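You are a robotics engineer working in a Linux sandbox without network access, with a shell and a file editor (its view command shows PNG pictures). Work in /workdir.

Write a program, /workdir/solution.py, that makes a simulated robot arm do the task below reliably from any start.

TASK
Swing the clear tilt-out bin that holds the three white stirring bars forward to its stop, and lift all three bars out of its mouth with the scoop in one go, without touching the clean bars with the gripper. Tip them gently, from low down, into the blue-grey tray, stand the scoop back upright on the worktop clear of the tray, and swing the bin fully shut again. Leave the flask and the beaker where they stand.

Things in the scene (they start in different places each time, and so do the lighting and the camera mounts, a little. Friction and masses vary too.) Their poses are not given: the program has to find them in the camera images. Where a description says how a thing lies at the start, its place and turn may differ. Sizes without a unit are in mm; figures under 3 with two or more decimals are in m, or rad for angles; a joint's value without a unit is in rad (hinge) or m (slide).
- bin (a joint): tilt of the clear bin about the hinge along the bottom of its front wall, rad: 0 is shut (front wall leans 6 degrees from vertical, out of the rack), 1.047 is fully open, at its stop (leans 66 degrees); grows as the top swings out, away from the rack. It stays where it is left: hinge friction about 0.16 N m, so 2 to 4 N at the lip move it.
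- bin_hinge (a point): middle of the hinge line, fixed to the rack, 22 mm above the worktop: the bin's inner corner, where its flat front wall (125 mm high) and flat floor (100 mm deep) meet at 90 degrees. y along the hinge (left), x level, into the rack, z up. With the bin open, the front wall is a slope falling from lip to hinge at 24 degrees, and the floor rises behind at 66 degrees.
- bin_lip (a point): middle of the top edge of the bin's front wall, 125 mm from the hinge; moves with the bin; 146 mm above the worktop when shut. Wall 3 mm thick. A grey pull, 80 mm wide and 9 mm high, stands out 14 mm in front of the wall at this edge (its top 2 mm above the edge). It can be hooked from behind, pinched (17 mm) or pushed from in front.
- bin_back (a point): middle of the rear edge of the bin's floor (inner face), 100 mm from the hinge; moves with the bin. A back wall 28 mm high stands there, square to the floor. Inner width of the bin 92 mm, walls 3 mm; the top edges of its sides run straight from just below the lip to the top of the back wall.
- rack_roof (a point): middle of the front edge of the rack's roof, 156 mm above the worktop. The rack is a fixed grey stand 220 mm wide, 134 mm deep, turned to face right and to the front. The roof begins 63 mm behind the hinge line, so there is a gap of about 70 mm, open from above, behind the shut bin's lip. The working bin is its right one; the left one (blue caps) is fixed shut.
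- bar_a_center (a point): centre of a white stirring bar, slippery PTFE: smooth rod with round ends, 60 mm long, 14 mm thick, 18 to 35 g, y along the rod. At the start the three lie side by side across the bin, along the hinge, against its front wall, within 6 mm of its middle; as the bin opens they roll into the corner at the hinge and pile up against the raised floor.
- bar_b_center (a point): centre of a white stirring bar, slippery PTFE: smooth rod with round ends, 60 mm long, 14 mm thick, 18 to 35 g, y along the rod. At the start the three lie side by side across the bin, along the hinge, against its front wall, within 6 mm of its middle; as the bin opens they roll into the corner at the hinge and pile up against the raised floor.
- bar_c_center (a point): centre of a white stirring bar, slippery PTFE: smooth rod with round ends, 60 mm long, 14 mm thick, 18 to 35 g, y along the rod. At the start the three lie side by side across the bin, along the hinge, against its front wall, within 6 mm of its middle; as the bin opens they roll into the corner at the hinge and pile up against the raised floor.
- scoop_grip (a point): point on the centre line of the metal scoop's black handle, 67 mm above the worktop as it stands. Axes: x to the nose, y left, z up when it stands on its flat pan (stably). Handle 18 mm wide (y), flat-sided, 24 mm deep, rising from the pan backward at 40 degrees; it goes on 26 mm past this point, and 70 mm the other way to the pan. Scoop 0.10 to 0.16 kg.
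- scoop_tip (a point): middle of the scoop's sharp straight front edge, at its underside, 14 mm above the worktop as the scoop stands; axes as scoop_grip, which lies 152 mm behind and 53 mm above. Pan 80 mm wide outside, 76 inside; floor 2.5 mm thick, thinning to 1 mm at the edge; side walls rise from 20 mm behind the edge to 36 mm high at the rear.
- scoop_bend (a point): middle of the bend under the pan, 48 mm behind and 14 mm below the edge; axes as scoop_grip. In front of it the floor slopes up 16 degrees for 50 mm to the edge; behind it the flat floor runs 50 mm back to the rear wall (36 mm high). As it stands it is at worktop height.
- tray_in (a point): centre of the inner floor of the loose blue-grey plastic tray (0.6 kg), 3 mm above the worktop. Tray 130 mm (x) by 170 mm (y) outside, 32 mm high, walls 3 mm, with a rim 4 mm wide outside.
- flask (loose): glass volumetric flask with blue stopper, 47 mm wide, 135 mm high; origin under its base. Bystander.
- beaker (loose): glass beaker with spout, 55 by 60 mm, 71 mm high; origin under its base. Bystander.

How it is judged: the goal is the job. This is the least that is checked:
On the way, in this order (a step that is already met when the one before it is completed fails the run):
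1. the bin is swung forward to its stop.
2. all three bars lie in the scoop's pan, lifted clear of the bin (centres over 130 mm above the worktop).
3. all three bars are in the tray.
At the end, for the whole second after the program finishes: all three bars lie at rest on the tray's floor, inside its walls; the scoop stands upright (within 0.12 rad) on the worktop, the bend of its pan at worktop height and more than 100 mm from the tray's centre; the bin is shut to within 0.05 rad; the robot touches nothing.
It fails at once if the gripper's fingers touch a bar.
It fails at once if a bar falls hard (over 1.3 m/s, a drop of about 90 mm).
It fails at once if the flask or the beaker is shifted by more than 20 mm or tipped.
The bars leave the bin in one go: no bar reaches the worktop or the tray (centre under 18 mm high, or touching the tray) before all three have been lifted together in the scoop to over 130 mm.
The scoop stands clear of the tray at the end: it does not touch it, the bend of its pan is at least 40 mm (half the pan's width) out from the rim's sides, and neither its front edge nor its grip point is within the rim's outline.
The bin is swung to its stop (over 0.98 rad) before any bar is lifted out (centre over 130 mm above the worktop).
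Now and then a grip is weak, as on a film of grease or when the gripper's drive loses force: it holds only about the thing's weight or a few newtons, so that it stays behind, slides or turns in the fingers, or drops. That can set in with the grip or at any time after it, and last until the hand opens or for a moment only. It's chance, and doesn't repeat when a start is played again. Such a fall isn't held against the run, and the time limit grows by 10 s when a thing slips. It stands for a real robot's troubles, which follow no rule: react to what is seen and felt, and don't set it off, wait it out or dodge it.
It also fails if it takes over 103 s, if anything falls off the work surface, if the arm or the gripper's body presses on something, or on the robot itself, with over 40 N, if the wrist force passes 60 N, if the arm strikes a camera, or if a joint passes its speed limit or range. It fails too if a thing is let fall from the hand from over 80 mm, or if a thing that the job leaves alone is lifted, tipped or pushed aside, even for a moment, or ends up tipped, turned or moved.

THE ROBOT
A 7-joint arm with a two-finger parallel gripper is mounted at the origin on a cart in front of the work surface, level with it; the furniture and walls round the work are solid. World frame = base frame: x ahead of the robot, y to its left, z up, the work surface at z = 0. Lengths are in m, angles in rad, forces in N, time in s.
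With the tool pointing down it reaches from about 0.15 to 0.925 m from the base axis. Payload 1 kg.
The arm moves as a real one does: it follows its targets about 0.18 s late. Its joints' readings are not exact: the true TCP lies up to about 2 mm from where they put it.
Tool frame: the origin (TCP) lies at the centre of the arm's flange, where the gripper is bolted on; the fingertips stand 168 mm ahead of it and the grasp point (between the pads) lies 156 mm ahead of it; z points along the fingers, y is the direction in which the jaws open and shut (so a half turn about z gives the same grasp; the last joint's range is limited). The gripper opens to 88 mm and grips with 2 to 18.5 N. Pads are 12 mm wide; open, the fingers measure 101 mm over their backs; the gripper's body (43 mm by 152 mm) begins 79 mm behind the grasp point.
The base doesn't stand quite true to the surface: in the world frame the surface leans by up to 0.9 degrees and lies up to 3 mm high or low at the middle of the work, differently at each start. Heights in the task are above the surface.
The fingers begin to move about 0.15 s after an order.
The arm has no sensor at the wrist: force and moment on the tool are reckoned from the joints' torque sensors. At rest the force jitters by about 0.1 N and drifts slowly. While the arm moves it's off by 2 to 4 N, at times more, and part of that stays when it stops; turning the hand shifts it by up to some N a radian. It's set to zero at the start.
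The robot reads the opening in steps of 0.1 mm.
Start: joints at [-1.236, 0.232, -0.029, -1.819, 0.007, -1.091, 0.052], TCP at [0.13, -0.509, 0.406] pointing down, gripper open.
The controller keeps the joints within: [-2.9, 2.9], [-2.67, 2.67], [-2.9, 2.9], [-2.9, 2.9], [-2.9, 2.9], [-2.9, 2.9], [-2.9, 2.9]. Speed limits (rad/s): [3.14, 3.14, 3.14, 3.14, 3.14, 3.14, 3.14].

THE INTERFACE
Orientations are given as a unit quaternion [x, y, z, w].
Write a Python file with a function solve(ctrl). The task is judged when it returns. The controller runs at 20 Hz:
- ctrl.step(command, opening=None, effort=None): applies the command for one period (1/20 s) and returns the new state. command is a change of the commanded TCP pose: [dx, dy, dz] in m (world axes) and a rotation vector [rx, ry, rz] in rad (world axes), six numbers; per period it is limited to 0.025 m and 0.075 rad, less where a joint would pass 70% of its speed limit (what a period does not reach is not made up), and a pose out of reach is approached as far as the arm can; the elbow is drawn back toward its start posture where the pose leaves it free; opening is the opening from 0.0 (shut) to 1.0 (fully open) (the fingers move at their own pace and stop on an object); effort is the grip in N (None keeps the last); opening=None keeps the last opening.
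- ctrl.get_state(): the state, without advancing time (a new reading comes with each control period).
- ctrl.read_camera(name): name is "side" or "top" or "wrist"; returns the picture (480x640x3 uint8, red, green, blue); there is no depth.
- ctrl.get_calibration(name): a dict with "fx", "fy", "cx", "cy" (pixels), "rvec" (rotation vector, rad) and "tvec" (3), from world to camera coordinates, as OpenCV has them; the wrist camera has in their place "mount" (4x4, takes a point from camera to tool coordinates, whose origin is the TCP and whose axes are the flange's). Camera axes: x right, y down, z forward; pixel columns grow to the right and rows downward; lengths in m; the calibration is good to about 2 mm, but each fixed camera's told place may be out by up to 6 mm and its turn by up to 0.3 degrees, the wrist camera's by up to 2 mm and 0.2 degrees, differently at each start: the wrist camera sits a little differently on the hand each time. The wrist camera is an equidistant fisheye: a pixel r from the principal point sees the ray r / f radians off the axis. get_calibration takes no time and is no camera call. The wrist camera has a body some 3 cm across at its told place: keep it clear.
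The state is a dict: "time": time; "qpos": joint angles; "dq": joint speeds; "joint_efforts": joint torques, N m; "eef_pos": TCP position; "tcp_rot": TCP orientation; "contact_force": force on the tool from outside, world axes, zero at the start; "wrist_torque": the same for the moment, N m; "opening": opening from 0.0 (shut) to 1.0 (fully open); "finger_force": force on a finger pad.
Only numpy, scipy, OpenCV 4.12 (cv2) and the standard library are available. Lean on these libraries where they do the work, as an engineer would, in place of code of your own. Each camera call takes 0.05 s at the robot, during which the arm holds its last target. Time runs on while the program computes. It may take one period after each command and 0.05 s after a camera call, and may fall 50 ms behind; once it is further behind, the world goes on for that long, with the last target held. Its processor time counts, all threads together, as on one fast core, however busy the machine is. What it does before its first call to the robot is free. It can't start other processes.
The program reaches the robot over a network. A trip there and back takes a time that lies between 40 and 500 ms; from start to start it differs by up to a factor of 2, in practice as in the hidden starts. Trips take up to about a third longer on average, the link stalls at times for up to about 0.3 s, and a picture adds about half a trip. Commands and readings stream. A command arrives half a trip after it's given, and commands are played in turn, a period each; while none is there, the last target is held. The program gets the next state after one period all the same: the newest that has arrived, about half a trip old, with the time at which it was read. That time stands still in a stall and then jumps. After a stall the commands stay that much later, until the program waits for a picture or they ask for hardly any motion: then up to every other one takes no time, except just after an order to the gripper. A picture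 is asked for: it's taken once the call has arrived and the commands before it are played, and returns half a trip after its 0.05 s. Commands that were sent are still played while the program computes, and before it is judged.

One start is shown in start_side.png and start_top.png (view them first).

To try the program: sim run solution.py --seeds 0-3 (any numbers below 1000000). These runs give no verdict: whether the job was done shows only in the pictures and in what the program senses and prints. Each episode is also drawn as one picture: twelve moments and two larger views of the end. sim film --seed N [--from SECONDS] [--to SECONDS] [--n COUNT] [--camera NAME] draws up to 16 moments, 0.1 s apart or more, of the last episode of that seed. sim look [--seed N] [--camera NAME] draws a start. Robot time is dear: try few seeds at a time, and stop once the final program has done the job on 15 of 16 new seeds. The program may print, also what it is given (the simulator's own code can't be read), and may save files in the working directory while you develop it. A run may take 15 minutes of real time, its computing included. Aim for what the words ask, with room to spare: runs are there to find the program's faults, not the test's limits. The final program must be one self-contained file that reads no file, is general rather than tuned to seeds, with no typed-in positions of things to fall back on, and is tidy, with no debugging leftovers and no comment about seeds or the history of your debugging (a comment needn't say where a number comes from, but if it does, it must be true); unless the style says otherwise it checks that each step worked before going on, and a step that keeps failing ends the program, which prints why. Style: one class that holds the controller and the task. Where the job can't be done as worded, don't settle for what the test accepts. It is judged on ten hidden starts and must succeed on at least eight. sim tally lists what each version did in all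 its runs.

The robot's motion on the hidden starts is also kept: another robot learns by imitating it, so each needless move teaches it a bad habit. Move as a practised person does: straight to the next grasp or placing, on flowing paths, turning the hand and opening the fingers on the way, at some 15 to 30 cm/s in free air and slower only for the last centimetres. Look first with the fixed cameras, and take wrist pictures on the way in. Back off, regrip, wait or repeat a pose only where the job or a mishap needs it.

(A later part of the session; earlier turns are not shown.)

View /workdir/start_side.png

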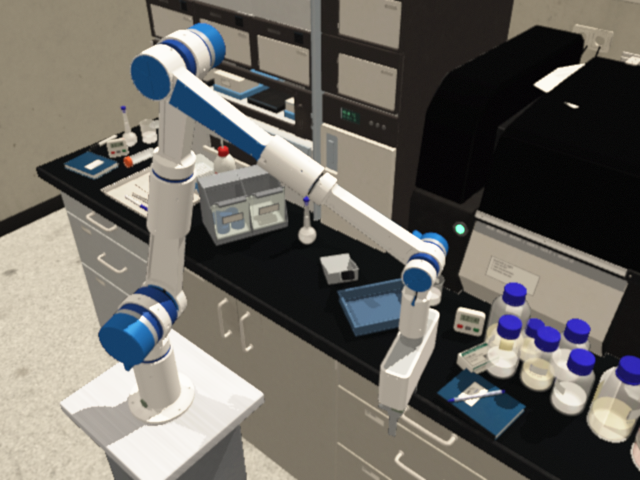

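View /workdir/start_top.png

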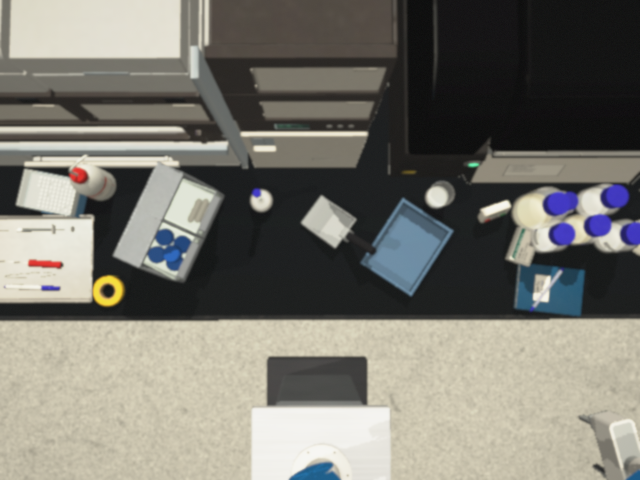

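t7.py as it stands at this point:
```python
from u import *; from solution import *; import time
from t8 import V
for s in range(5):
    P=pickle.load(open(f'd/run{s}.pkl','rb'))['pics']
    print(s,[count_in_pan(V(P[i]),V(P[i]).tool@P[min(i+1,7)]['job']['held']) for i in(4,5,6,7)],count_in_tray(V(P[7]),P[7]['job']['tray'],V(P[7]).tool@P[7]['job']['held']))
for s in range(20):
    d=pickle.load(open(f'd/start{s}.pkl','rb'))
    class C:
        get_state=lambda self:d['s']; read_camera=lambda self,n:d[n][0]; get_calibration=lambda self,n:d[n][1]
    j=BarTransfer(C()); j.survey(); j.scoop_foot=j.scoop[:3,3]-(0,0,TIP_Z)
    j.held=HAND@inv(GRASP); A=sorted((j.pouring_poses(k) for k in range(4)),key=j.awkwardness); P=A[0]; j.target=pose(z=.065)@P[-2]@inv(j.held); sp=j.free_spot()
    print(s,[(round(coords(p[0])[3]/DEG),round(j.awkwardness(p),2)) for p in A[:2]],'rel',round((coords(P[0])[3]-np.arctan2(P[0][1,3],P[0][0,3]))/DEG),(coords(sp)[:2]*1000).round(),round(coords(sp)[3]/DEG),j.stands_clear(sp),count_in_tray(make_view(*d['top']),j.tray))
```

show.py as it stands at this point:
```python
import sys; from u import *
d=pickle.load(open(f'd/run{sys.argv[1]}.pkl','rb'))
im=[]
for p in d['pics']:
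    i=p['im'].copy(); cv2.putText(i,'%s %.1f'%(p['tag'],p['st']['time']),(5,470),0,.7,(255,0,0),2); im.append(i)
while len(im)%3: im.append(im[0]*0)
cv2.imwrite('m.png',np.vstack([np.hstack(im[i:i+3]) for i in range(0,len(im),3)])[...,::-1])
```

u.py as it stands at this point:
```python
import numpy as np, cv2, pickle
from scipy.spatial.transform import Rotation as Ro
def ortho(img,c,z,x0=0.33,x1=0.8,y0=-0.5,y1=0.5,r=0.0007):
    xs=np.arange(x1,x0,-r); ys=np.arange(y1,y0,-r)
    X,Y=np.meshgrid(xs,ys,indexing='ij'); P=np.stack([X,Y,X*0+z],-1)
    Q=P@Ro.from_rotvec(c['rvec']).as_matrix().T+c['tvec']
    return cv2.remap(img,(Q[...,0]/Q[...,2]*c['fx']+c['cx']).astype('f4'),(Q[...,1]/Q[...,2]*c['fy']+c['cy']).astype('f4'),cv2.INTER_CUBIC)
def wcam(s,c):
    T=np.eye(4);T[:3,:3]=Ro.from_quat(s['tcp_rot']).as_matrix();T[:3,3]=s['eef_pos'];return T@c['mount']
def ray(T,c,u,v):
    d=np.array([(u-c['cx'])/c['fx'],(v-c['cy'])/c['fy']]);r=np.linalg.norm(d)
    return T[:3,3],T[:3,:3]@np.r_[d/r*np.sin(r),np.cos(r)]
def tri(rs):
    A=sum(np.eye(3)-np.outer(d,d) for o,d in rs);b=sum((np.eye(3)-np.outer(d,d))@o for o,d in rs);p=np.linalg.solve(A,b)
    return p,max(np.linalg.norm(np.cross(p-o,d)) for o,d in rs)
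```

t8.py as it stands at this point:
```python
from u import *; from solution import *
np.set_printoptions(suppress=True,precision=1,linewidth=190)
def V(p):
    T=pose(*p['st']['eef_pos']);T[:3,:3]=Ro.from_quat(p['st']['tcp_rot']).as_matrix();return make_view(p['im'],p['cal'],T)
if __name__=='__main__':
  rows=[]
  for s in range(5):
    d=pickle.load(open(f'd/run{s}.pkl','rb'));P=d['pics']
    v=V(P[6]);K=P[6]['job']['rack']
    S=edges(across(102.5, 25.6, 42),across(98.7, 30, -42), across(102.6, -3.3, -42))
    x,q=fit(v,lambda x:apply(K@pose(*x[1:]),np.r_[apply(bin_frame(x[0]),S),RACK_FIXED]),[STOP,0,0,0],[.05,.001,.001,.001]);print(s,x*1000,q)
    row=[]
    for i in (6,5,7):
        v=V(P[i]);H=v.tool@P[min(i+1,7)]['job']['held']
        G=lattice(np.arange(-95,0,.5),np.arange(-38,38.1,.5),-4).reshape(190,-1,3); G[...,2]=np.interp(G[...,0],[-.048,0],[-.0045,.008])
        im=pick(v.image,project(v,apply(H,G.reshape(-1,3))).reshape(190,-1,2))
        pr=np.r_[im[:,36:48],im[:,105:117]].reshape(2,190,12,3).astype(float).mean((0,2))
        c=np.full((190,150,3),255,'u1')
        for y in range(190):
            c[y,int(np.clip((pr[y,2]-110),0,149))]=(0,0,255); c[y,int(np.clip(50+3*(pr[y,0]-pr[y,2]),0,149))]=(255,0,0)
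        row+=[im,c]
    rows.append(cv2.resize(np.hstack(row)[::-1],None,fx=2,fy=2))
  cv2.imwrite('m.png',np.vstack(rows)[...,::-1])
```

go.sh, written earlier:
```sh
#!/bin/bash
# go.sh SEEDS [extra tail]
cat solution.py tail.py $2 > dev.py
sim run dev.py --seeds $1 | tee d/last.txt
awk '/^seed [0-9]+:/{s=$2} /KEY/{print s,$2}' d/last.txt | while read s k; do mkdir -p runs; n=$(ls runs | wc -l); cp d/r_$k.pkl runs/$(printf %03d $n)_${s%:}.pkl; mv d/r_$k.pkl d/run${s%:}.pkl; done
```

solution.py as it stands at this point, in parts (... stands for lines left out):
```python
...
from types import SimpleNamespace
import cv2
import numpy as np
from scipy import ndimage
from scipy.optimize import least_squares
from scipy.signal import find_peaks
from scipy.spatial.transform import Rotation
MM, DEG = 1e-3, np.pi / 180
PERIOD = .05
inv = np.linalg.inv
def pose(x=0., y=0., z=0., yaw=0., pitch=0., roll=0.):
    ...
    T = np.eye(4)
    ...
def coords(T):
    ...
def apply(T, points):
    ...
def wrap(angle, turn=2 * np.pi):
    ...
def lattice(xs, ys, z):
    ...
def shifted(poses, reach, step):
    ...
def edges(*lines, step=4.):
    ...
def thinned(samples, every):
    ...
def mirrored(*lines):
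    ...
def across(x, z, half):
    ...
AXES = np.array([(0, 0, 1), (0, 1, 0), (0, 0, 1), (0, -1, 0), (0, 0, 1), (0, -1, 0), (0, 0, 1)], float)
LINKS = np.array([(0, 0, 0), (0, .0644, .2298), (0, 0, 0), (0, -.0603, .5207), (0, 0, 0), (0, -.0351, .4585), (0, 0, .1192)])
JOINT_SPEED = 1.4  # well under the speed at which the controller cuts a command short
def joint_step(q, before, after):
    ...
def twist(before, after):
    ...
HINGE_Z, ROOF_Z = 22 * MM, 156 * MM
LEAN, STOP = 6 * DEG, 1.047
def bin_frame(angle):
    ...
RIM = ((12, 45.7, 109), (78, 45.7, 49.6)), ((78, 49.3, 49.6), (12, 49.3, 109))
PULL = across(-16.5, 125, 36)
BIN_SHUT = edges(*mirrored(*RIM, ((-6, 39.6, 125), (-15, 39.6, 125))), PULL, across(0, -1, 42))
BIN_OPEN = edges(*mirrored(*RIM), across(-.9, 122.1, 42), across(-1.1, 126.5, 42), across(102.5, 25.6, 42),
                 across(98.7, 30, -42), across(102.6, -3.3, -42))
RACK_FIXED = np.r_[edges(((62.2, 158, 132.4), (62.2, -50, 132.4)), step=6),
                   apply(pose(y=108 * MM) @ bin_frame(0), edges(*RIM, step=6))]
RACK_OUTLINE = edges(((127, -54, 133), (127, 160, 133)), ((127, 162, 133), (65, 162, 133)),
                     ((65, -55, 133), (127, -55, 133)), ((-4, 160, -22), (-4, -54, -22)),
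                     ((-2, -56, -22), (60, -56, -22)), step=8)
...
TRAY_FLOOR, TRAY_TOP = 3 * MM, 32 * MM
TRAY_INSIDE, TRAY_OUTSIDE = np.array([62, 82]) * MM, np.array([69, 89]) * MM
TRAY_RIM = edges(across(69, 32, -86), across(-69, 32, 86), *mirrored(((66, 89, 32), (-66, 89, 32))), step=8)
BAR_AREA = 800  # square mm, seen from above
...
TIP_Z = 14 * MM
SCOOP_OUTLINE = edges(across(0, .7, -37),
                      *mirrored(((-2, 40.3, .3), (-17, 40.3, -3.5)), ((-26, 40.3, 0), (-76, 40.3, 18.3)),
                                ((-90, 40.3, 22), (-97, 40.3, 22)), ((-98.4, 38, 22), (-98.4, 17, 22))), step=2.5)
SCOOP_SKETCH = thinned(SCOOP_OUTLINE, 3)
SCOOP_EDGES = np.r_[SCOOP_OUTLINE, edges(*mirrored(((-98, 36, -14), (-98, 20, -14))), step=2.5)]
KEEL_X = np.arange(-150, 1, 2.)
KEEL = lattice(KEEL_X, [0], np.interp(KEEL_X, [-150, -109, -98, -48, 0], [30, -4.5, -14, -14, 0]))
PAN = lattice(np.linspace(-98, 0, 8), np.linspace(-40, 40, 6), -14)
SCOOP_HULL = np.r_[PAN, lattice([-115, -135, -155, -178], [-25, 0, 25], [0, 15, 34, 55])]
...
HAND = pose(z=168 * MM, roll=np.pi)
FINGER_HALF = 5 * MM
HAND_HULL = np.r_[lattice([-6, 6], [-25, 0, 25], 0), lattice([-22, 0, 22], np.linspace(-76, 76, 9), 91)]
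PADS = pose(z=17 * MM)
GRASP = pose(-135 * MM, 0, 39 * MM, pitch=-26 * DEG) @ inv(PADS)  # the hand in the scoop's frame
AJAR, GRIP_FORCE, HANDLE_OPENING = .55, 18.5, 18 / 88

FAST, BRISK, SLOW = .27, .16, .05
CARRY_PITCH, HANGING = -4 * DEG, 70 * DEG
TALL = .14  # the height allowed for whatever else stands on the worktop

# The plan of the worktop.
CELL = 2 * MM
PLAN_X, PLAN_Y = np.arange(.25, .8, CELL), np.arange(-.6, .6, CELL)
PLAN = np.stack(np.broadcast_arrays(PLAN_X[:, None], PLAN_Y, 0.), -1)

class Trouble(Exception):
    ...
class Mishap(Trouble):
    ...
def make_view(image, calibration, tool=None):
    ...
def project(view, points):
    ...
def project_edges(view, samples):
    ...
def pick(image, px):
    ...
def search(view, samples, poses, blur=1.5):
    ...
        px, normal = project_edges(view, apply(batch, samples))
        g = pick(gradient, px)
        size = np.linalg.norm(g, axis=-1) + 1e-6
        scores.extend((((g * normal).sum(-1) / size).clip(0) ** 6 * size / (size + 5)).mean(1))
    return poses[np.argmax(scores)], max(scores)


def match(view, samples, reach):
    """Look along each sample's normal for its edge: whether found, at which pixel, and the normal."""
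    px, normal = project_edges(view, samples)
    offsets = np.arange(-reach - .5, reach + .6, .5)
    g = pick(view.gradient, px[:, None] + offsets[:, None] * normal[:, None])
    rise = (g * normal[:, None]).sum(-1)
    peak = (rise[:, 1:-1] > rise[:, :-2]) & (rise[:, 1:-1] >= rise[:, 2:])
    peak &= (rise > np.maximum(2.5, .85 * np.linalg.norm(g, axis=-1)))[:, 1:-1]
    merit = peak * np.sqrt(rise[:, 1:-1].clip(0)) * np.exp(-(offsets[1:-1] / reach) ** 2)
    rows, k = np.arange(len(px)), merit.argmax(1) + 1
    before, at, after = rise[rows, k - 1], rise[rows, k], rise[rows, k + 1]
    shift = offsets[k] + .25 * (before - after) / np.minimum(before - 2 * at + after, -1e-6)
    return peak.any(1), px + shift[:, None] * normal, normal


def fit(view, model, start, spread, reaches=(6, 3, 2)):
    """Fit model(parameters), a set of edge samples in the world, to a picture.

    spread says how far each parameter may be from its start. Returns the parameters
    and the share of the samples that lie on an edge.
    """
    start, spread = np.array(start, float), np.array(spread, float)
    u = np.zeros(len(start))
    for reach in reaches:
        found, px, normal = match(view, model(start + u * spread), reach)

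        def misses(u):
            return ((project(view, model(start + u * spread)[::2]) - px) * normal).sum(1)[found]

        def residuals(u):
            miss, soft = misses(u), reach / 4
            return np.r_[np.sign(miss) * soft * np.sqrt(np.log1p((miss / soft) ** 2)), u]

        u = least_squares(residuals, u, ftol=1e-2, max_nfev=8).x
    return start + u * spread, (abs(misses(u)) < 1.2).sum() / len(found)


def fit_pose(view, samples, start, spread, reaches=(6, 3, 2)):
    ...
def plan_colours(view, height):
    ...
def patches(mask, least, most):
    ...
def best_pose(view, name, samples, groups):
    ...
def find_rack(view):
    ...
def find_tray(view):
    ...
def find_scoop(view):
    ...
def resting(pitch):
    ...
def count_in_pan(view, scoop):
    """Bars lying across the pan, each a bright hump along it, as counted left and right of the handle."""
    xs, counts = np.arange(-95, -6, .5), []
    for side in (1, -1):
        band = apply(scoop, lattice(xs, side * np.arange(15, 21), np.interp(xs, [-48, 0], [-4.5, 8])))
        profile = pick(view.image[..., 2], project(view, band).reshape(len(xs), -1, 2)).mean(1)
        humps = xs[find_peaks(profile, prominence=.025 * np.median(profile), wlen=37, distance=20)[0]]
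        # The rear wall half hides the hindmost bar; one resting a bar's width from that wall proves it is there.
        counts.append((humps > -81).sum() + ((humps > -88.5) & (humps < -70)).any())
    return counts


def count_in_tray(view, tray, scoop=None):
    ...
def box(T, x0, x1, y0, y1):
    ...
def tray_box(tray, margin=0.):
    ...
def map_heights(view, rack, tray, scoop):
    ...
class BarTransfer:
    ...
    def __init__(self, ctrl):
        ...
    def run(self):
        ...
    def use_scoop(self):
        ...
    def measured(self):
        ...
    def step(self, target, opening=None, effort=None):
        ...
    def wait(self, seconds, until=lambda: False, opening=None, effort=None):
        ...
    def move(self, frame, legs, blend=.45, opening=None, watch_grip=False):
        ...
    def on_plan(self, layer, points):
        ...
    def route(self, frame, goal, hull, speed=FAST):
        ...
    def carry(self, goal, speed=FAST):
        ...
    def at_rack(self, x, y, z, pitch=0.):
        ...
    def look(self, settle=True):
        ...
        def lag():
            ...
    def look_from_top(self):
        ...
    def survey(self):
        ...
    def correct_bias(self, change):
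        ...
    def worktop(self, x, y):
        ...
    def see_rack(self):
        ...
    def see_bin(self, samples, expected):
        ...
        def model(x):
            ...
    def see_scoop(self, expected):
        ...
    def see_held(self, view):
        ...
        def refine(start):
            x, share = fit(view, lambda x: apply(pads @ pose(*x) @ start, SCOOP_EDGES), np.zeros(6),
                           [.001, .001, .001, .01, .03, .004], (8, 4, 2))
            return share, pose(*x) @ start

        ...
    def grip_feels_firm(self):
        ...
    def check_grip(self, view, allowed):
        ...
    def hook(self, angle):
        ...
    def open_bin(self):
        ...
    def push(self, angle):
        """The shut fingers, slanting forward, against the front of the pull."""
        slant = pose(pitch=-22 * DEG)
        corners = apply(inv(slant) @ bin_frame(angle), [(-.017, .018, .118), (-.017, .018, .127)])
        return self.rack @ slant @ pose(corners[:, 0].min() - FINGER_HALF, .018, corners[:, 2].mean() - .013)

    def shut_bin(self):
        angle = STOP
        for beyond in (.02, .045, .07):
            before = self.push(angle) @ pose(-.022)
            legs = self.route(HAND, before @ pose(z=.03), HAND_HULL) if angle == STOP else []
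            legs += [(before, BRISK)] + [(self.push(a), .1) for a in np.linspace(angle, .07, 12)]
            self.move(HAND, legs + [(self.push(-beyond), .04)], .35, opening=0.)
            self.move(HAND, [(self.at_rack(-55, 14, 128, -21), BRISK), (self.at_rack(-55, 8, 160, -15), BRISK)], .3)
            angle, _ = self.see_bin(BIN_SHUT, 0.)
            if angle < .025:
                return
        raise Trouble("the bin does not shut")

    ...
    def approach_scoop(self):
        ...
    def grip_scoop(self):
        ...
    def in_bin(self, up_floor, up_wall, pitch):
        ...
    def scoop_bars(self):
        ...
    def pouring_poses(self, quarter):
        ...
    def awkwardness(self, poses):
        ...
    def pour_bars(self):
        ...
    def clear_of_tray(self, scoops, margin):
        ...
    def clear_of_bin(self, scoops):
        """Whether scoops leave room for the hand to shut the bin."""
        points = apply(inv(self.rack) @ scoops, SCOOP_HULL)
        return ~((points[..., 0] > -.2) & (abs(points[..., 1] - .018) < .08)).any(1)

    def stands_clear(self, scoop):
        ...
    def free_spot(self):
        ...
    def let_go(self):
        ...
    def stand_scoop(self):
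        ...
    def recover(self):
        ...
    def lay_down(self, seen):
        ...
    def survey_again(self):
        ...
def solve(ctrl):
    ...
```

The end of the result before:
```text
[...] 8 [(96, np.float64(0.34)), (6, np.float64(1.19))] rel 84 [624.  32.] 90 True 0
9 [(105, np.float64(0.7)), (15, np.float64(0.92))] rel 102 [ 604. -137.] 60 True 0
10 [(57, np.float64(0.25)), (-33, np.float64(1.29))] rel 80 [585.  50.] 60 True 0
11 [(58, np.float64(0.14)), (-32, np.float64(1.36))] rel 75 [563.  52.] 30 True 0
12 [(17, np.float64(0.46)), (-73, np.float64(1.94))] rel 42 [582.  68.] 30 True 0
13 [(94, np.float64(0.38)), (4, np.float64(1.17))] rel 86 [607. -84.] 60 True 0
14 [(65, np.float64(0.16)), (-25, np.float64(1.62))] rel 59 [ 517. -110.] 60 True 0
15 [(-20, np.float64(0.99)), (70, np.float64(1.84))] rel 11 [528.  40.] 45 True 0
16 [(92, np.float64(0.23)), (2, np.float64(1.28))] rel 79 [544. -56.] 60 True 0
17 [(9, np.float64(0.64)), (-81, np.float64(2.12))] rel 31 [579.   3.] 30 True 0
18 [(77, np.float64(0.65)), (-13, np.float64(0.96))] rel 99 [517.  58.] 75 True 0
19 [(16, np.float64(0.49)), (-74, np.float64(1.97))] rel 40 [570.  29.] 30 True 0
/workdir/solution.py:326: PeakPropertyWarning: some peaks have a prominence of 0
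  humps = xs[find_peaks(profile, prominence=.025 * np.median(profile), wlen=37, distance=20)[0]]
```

```bash
cd /workdir; python3 - <<'E'
s=open('solution.py').read()
s=s.replace("""        humps = xs[find_peaks(profile, prominence=.025 * np.median(profile), wlen=37, distance=20)[0]]
""","""        relief = ndimage.white_tophat(profile, 31) / np.median(profile)
        humps = xs[find_peaks(relief, height=.025, prominence=.02, distance=20)[0]]
""")
open('solution.py','w').write(s)
E
python3 t7.py | head -5 | sed 's/np.int64//g'; ./go.sh 3,7,9,11
```

```text
0 [[(0), (0)], [(0), (0)], [(3), (3)], [(1), (0)]] 3
1 [[(0), (0)], [(0), (0)], [(3), (3)], [(1), (1)]] 3
2 [[(0), (0)], [(0), (0)], [(3), (3)], [(0), (0)]] 3
3 [[(0), (0)], [(1), (2)], [(3), (3)], [(2), (1)]] 3
4 [[(0), (0)], [(0), (0)], [(3), (3)], [(1), (1)]] 3
seed 3: ran (37.51 s, 0.37 s of it while the program computed)
  peaks (forces smoothed over 0.04 s; joint_speed as a share of its limit): {'wrist_N': 10.28, 'joint_speed': 0.43}
  printed:
    8.5 see_bin (1.047, array([-0. , -0.5,  0.1]), 0.69)
    10.4 see_scoop (array([-6.4, -3.1,  2.4]), array([37.9, -0.4, -0.1]), 1.0)
    12.8 see_held (True, array([-0.3,  1.1,  1.8]), array([ 0.3, -0.3, -0.4]), 0.97, [0, 0])
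    14.4 see_held (True, array([-0.5,  1.1,  2. ]), array([ 0.4, -0.2, -0.5]), 0.97, [0, 1])
    20.7 see_held (True, array([-0.3,  1.1,  2.2]), array([ 0.3, -1.8, -0.2]), 0.88, [3, 3])
    27.5 see_held (True, array([-0.7,  1.1,  2.6]), array([ 0.2, -2.6, -0.1]), 0.47, [1, 1])
    27.5 pour_bars True
    31.7 see_scoop (array([-0.7, -1.3, -0.9]), array([45. , -0.4, -0.1]), 1.0)
    36.1 see_bin (0.004, array([-0. , -0.6,  0.2]), 0.99)
    DONE
    q6max -0.28 q7min -2.08 q3max 0.51
    KEY 0.018905
seed 7: ran (37.5 s, 0.18 s of it while the program computed)
  peaks (forces smoothed over 0.04 s; joint_speed as a share of its limit): {'wrist_N': 11.36, 'joint_speed': 0.45}
  printed:
    8.6 see_bin (1.049, array([-0.6, -0.1, -0.3]), 0.71)
    10.7 see_scoop (array([-7.8, -0.6,  4.5]), array([30.3, -0.3, -0. ]), 1.0)
    13.5 see_held (True, array([-0.2,  0.4,  1.5]), array([ 0.1, -0.4, -0.3]), 0.97, [0, 0])
    15.1 see_held (True, array([-0.4,  0.4,  1.8]), array([ 0.2, -0.3, -0.4]), 0.97, [0, 1])
    21.4 see_held (True, array([-0.2,  0.5,  1.8]), array([ 0.2, -1.3, -0.1]), 0.9, [3, 3])
    27.9 see_held (True, array([-0.5,  0.6,  1.8]), array([ 0.2, -2.5, -0.1]), 0.92, [0, 0])
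    27.9 pour_bars True
    31.7 see_scoop (array([-0.7, -1. ,  0.5]), array([30. , -0.2, -0.1]), 1.0)
    36.1 see_bin (0.001, array([ 0.3, -1.2,  0.6]), 0.99)
    DONE
    q6max -0.25 q7min -1.94 q3max 0.50
    KEY 0.004912
seed 9: ran (36.64 s, 0.13 s of it while the program computed)
  peaks (forces smoothed over 0.04 s; joint_speed as a share of its limit): {'wrist_N': 11.48, 'joint_speed': 0.37}
  printed:
    8.3 see_bin (1.048, array([-0.3, -0.4,  0.5]), 0.76)
    11.1 see_scoop (array([-3. , -5. ,  3.6]), array([57.2,  0.2, -0.1]), 1.0)
    13.4 see_held (True, array([-0.1,  1.5,  0.3]), array([ 0.4, -0.8, -0.9]), 0.97, [0, 0])
    15.3 see_held (True, array([-0.3,  1.6,  0.2]), array([ 0.4, -0.8, -1. ]), 0.88, [0, 0])
    21.5 see_held (True, array([-0.2,  2. ,  0.7]), array([ 0.2, -2.3, -0.3]), 0.99, [3, 3])
    26.7 see_held (True, array([-0.4,  1.9,  0.6]), array([ 0.1, -2.8, -0.2]), 0.86, [0, 0])
    26.7 pour_bars True
    30.5 see_scoop (array([ 0.2,  0.1, -0.3]), array([45.1,  0.2, -0. ]), 1.0)
    35.3 see_bin (-0.0, array([-0.1, -0.8,  0. ]), 1.0)
    DONE
    q6max -0.44 q7min -2.26 q3max 0.50
    KEY 0.024437
seed 11: ran (35.92 s, 0.23 s of it while the program computed)
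  peaks (forces smoothed over 0.04 s; joint_speed as a share of its limit): {'wrist_N': 10.57, 'joint_speed': 0.4}
  printed:
    8.5 see_bin (1.043, array([-1. , -0.7,  0.1]), 0.77)
    10.6 see_scoop (array([-6.4, -3.4, -1. ]), array([42.7,  0.2, -0.2]), 1.0)
    12.8 see_held (True, array([-0.3,  1.5,  1. ]), array([ 0.7, -0.8, -1.3]), 0.97, [0, 0])
    14.5 see_held (True, array([-0.2,  1.6,  1.5]), array([ 0.7, -0.4, -1.4]), 0.97, [0, 0])
    20.8 see_held (True, array([-0.5,  1.9,  1.6]), array([ 0.2, -2.1, -0.1]), 0.97, [3, 3])
    26.7 see_held (True, array([-0.5,  1.7,  1.8]), array([ 0.2, -2.4,  0. ]), 0.99, [0, 0])
    26.7 pour_bars True
    30.4 see_scoop (array([-0.8,  0.2,  0.2]), array([30.4,  0.1, -0.2]), 1.0)
    34.5 see_bin (0.002, array([ 0.6, -0.8,  0.2]), 0.99)
    DONE
    q6max -0.23 q7min -2.22 q3max 0.50
    KEY 0.009266
seed 3 drawn, picture: /workdir/pics/film_31_3.png
seed 7 drawn, picture: /workdir/pics/film_31_7.png
seed 9 drawn, picture: /workdir/pics/film_31_9.png
seed 11 drawn, picture: /workdir/pics/film_31_11.png
4 run
```

View /workdir/pics/film_31_9.png

```bash
cd /workdir; python3 show.py 3
```

View /workdir/m.png

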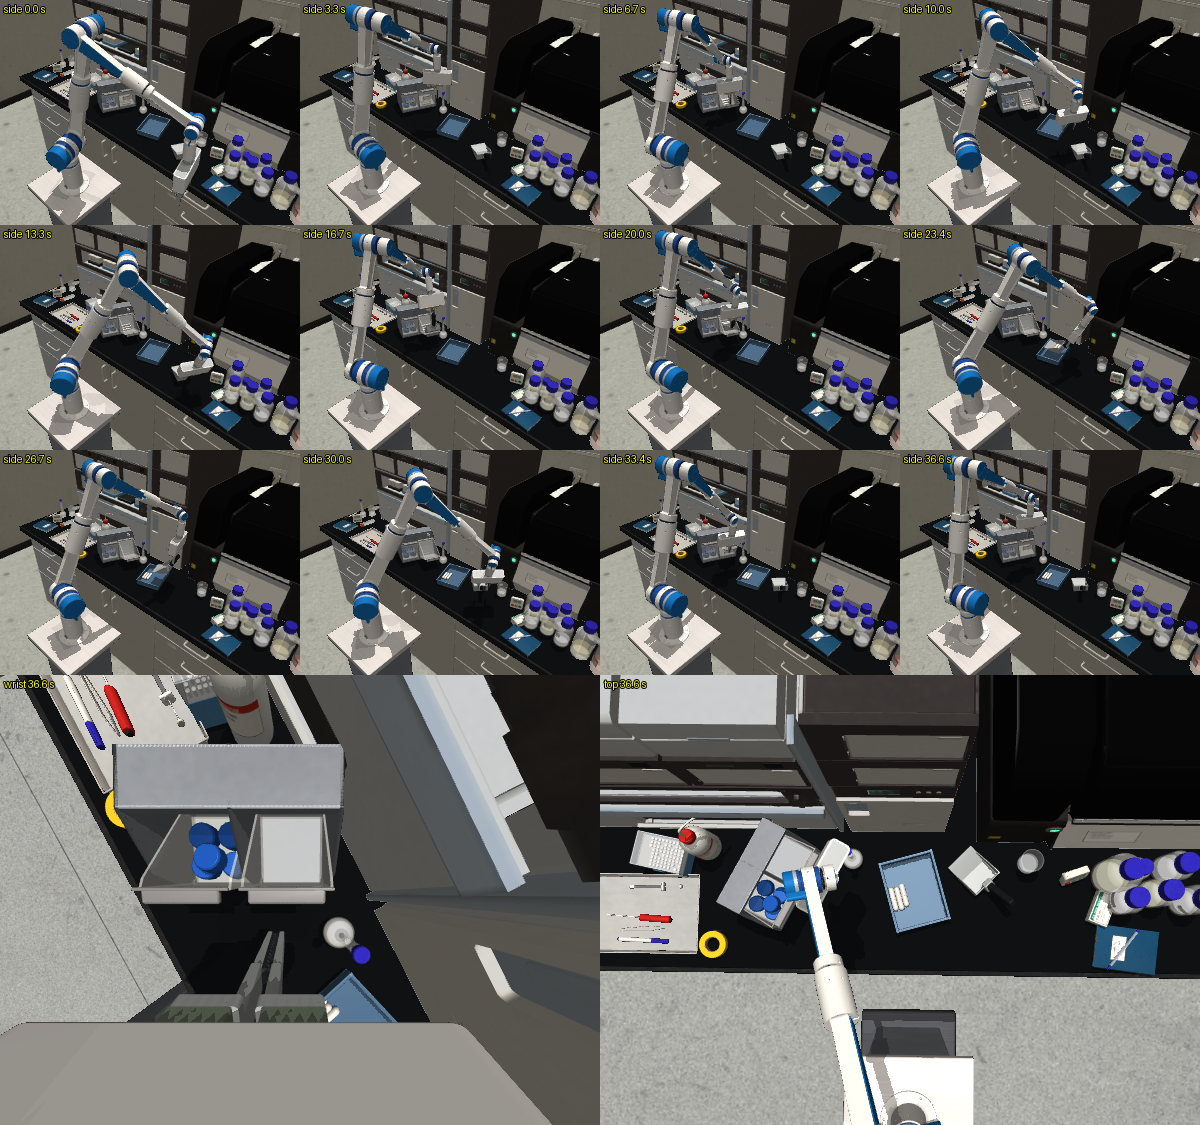

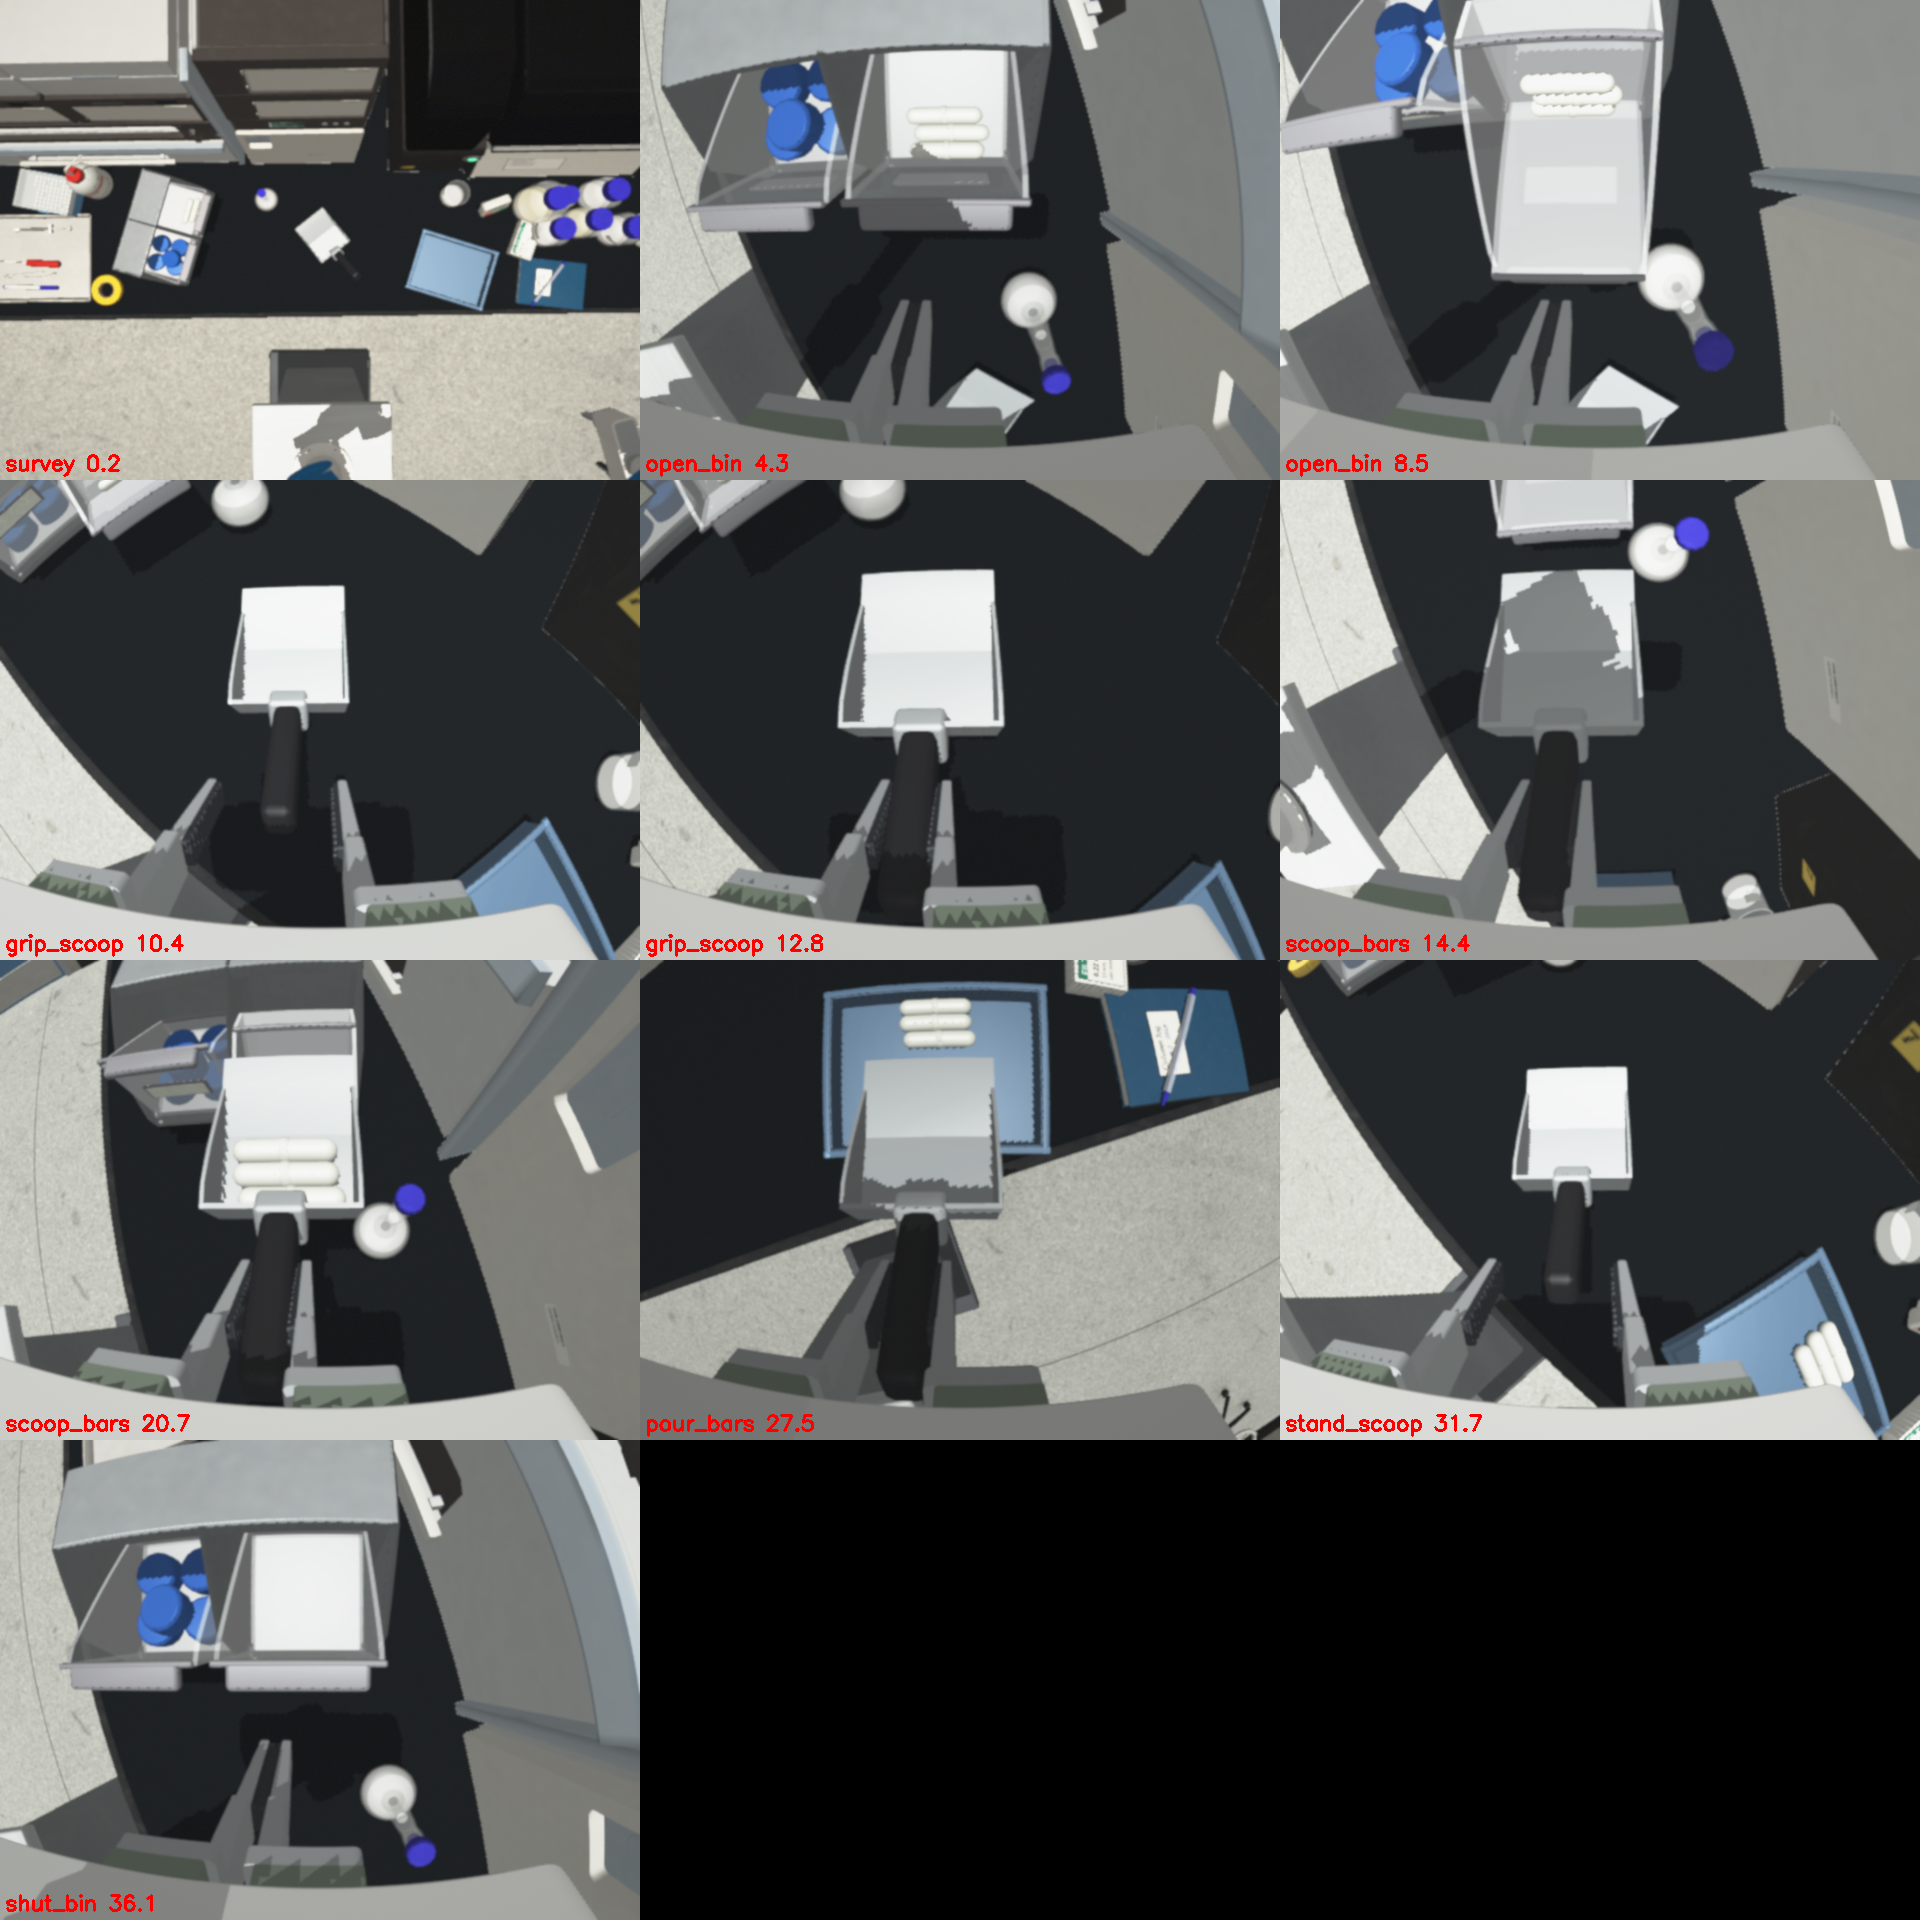

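```bash
cd /workdir; python3 - <<'E'
s=open('solution.py').read()
def rep(a,b):
    global s
    assert s.count(a)==1,(s.count(a),a); s=s.replace(a,b)
rep('''def match(view, samples, reach):
    """Look along each sample's normal for its edge: whether found, at which pixel, and the normal."""''',
'''def match(view, samples, reach, either_way):
    """Look along each sample's normal for its edge: whether found, at which pixel, and the normal.

    With either_way, an edge that is bright on the wrong side will do where there is no better one.
    """''')
rep('''    rise = (g * normal[:, None]).sum(-1)
''','''    signed = (g * normal[:, None]).sum(-1)
    rise = abs(signed) if either_way else signed
''')
rep('''    rows, k = np.arange''','''    merit[signed[:, 1:-1] < 0] *= .4
    rows, k = np.arange''')
rep("def fit(view, model, start, spread, reaches=(6, 3, 2)):","def fit(view, model, start, spread, reaches=(6, 3, 2), either_way=False):")
rep("model(start + u * spread), reach)","model(start + u * spread), reach, either_way)")
rep("[.001, .001, .001, .01, .03, .004], (8, 4, 2))","[.001, .001, .001, .01, .03, .004], (8, 4, 2), either_way=True)")
rep('''        relief = ndimage.white_tophat(profile, 31) / np.median(profile)
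        humps = xs[find_peaks(relief, height=.025, prominence=.02, distance=20)[0]]
''','''        dips = np.lib.stride_tricks.sliding_window_view(np.pad(profile, 16, "edge"), 17).min(1)
        relief = profile - np.maximum(dips[:-16], dips[16:])  # over the darkest spot within 8 mm on either side
        humps = xs[find_peaks(relief, height=.03 * np.median(profile), distance=20)[0]]
''')
s=s.replace("[(-.017, .018, .118), (-.017, .018, .127)]","[(-.017, 0, .118), (-.017, 0, .127)]").replace("FINGER_HALF, .018, corners","FINGER_HALF, PUSH_Y, corners").replace("points[..., 1] - .018)","points[..., 1] - PUSH_Y)").replace("self.at_rack(-55, 14, 128, -21), BRISK), (self.at_rack(-55, 8, 160","self.at_rack(-55, 20, 128, -21), BRISK), (self.at_rack(-55, 12, 160")
rep("TALL = .14","PUSH_Y = 25 * MM  # the pull is pushed left of its middle, which keeps the hand's body from the flask\nTALL = .14")
open('solution.py','w').write(s)
E
cat > t9.py <<'E'
from u import *; import solution as S; from solution import *; import glob,time
from t8 import V
sh=[];f0=S.fit
def f(*a,**k):
    r=f0(*a,**k);sh.append(round(float(r[1]),2));return r
S.fit=f
for n in sorted(glob.glob('runs/*'))[5:]:
    P=pickle.load(open(n,'rb'))['pics']; out=[]
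    for p in P:
        if p['cam']=='wrist' and p['job']['held'] is not None:
            j=BarTransfer.__new__(BarTransfer); j.__dict__.update(p['job']); v=V(p); h=j.held; ok=j.see_held(v)
            out.append((sh[-1],round(twist(h,j.held)[4]/DEG,1).item(),[int(c) for c in count_in_pan(v,v.tool@j.held)]))
    print(n,out)
E
python3 t9.py
cat > weak.py <<'E'

_CASES=CASES
_st=_Rec.step
def _step(s,cmd,opening=None,effort=None):
    key='%.6f'%abs(s.c.get_calibration('top')['tvec'][0]); tag,dt,dur,hide=_CASES[key]
    w=s.__dict__.setdefault('w',dict(t0=None,on=False,done=False)); now=s.c.get_state()['time']
    if w['t0'] is None and s.tag()==tag and (s.job.held is not None or opening==0.): w['t0']=now
    if w['t0'] is not None and not w['done'] and not w['on'] and now>=w['t0']+dt: w['on']=True; print('WEAK',round(now,1))
    if w['on'] and (now>w['t0']+dt+dur or (opening or 0)>.3): w['on']=False; w['done']=True; effort=18.5; print('FIRM',round(now,1))
    if w['on']: effort=2.
    if w['on'] or w['done'] and not w.get('tend'): w['last']=now; w['tend']=w['done']
    st=s.c.step(cmd,opening,effort); s.log.append((st,s.job.target,s.tag())); return _mask(s,st,hide)
def _mask(s,st,hide):
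    s.hide=hide; w=getattr(s,'w',{})
    if hide and 'last' in w and st['time']<w['last']+1 and st['finger_force']>1: st=dict(st,finger_force=18.5)
    return st
_Rec.step=_step
_Rec.get_state=lambda s:_mask(s,s.c.get_state(),getattr(s,'hide',0))
E
sed "s/=CASES/={'0.023912':('grip_scoop',0,99,1),'0.017267':('scoop_bars',.6,99,1),'0.029065':('scoop_bars',4.5,99,1),'0.021001':('stand_scoop',.7,99,0)}/" weak.py > w1.py; ./go.sh 0,1,2,4 w1.py
```

```text
runs/005_3.pkl [(0.97, -0.3, [0, 0]), (0.97, 0.1, [0, 1]), (0.88, -1.6, [3, 3]), (0.66, -0.8, [1, 1])]
runs/006_7.pkl [(0.97, -0.4, [0, 0]), (0.97, 0.1, [0, 1]), (0.9, -1.0, [3, 3]), (0.92, -1.2, [0, 0])]
runs/007_9.pkl [(0.97, -0.8, [0, 0]), (0.94, 0.0, [0, 0]), (0.99, -1.5, [3, 3]), (0.86, -0.5, [0, 0])]
runs/008_11.pkl [(0.97, -0.8, [0, 0]), (0.97, 0.4, [0, 0]), (0.97, -1.8, [3, 3]), (0.99, -0.2, [0, 0])]
seed 0: ran (41.39 s, 0.37 s of it while the program computed)
  peaks (forces smoothed over 0.04 s; joint_speed as a share of its limit): {'wrist_N': 13.59, 'joint_speed': 0.4}
  printed:
    8.2 see_bin (1.048, array([-0.7, -0.2, -0.3]), 0.76)
    10.3 see_scoop (array([-3.8, -0.5,  5.7]), array([47.5, -0.1,  0. ]), 1.0)
    WEAK 11.2
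    12.5 see_held (True, array([-0.4,  1.5,  1.5]), array([  0.1, -18.5,  -0. ]), 0.97, [0, 0])
    At 12.5 s: the scoop has turned or slid in the fingers
    13.0 see_held (True, array([-0.5,  1.6,  1.7]), array([  0.1, -19.7,  -0. ]), 0.97, [0, 0])
    FIRM 13.6
    15.2 see_scoop (array([-0. , -1.8,  0.2]), array([47.9, -0.1,  0. ]), 1.0)
    17.5 see_held (True, array([-0.2,  1.4,  1.5]), array([ 0.2, -0.4, -0.4]), 0.97, [0, 0])
    19.1 see_held (True, array([-0.4,  1.5,  1.7]), array([ 0.1, -0.4, -0.4]), 0.97, [0, 0])
    25.4 see_held (True, array([-0.3,  1.8,  1.9]), array([ 0.1, -2.2, -0.2]), 0.88, [3, 3])
    32.1 see_held (True, array([-0.7,  1.7,  2.3]), array([ 0. , -3.3, -0.2]), 0.96, [0, 0])
    32.1 pour_bars True
    35.7 see_scoop (array([-1.8, -0.5,  0.5]), array([30. , -0.1,  0.1]), 1.0)
    40.0 see_bin (0.002, array([ 0.1, -0.6,  0.2]), 0.99)
    DONE
    q6max -0.32 q7min -2.06 q3max 0.50
    KEY 0.023912
seed 1: ran (47.2 s, 0.53 s of it while the program computed)
  peaks (forces smoothed over 0.04 s; joint_speed as a share of its limit): {'wrist_N': 11.14, 'joint_speed': 0.36}
  printed:
    8.1 see_bin (1.047, array([-0.8, -0.2,  0.4]), 0.71)
    11.0 see_scoop (array([-5.3, -4.7,  2.5]), array([57.1,  0.3,  0.1]), 1.0)
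    13.1 see_held (True, array([-0.2, -0.3,  0.1]), array([-0. , -0.5,  0. ]), 0.99, [0, 0])
    WEAK 13.7
    15.1 see_held (True, array([ 3.1, -1.1,  4.3]), array([  0.1, -37.6,  -0. ]), 0.52, [2, 0])
    At 15.1 s: the scoop has turned or slid in the fingers
    15.5 see_held (True, array([ 2.8, -0.2,  4.3]), array([  0.1, -37.7,  -0.2]), 0.58, [2, 0])
    FIRM 20.7
    22.2 see_scoop (array([-3.1, -2.7,  0.3]), array([60.1,  0.3,  0.1]), 1.0)
    24.3 see_held (True, array([-0.8, -0.3,  0.4]), array([-0.1, -0.6,  0.2]), 0.99, [0, 0])
    26.2 see_held (True, array([-1. , -0.3,  0.4]), array([-0.1, -0.6,  0.2]), 0.96, [0, 0])
    32.3 see_held (True, array([-0.9, -0.3,  0.5]), array([-0. , -2.3,  0.1]), 0.86, [3, 3])
    37.6 see_held (True, array([-1.1, -0.3,  0.5]), array([ 0.1, -2.7,  0.1]), 0.97, [0, 0])
    37.6 pour_bars True
    40.8 see_scoop (array([ 0.8, -0.2,  0.4]), array([89.9,  0.2,  0.2]), 1.0)
    45.8 see_bin (0.001, array([-0.2, -1.5, -0.1]), 0.99)
    DONE
    q6max -0.45 q7min -2.40 q3max 0.51
    KEY 0.017267
seed 2: ran (53.68 s, 0.42 s of it while the program computed)
  peaks (forces smoothed over 0.04 s; joint_speed as a share of its limit): {'wrist_N': 12.03, 'joint_speed': 0.41}
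  printed:
    8.2 see_bin (1.05, array([-0.6, -0.7,  0.2]), 0.77)
    11.1 see_scoop (array([-6.4, -0.2, -0.4]), array([51. , -0.2, -0. ]), 1.0)
    13.2 see_held (True, array([0.1, 1.1, 1.9]), array([ 0.3, -0.5, -0.7]), 0.97, [0, 0])
    15.2 see_held (True, array([0.1, 1.2, 2.7]), array([ 0.3, -0.2, -0.8]), 0.97, [0, 0])
    WEAK 17.8
    21.4 see_held (True, array([-4.9,  1.5,  6.3]), array([  0.1, -49.5,   0.2]), 0.75, [0, 0])
    At 21.4 s: the scoop has turned or slid in the fingers
    21.9 see_held (True, array([-4.1,  1.6,  5.4]), array([  0.1, -49.7,   0.1]), 0.78, [0, 0])
    FIRM 26.8
    28.9 see_scoop (array([-1.9, -2. ,  0.7]), array([45. , -0.2,  0. ]), 1.0)
    31.2 see_held (True, array([0.8, 1.3, 2.3]), array([ 0.3, -0.5, -0.4]), 0.97, [0, 0])
    32.9 see_held (True, array([0.7, 1.3, 3.1]), array([ 0.2, -0.2, -0.5]), 0.97, [0, 0])
    39.2 see_held (True, array([0.7, 1.3, 2.9]), array([ 0.1, -0.6, -0.4]), 0.89, [3, 3])
    44.2 see_held (True, array([0.6, 1.5, 3.2]), array([ 0.1, -1. , -0.3]), 0.98, [0, 0])
    44.2 pour_bars True
    47.7 see_scoop (array([-0.4, -1.3,  0.5]), array([29.8, -0.2,  0. ]), 1.0)
    52.3 see_bin (0.002, array([-0. , -0.2,  0.2]), 0.99)
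    DONE
    q6max -0.29 q7min -2.03 q3max 0.50
    KEY 0.029065
seed 4: ran (39.84 s, 0.37 s of it while the program computed)
  peaks (forces smoothed over 0.04 s; joint_speed as a share of its limit): {'wrist_N': 13.17, 'joint_speed': 0.37}
  printed:
    8.4 see_bin (1.046, array([-0.6, -0.2, -0.1]), 0.71)
    11.1 see_scoop (array([-2.1, -3.8,  4.3]), array([32.9,  0.3,  0. ]), 1.0)
    13.2 see_held (True, array([-0.4,  1. ,  0.2]), array([ 0.2, -0.7, -0.5]), 0.98, [0, 0])
    15.2 see_held (True, array([-0.6,  1. ,  0.5]), array([ 0.2, -0.6, -0.5]), 0.97, [0, 0])
    21.4 see_held (True, array([-0.4,  1. ,  0.4]), array([ 0.2, -0.8, -0.3]), 0.94, [3, 3])
    26.5 see_held (True, array([-0.6,  1.1,  0.2]), array([ 0.2, -1.7, -0.2]), 0.97, [0, 0])
    26.5 pour_bars True
    WEAK 27.2
    At 27.4 s: the fingers have lost their hold on the scoop
    28.0 see_held (True, array([-11.2,   0.7,  -1.9]), array([  0.5, -50.2,  -0.5]), 0.78, [0, 0])
    FIRM 32.1
    33.6 see_scoop (array([-0.8, -2.1,  0.6]), array([45.3,  0.3,  0. ]), 1.0)
    38.5 see_bin (-0.0, array([-0. , -1.2,  0.6]), 0.99)
    DONE
    q6max -0.32 q7min -2.30 q3max 0.50
    KEY 0.021001
seed 0 drawn, picture: /workdir/pics/film_35_0.png
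seed 1 drawn, picture: /workdir/pics/film_35_1.png
seed 2 drawn, picture: /workdir/pics/film_35_2.png
seed 4 drawn, picture: /workdir/pics/film_35_4.png
4 run
```

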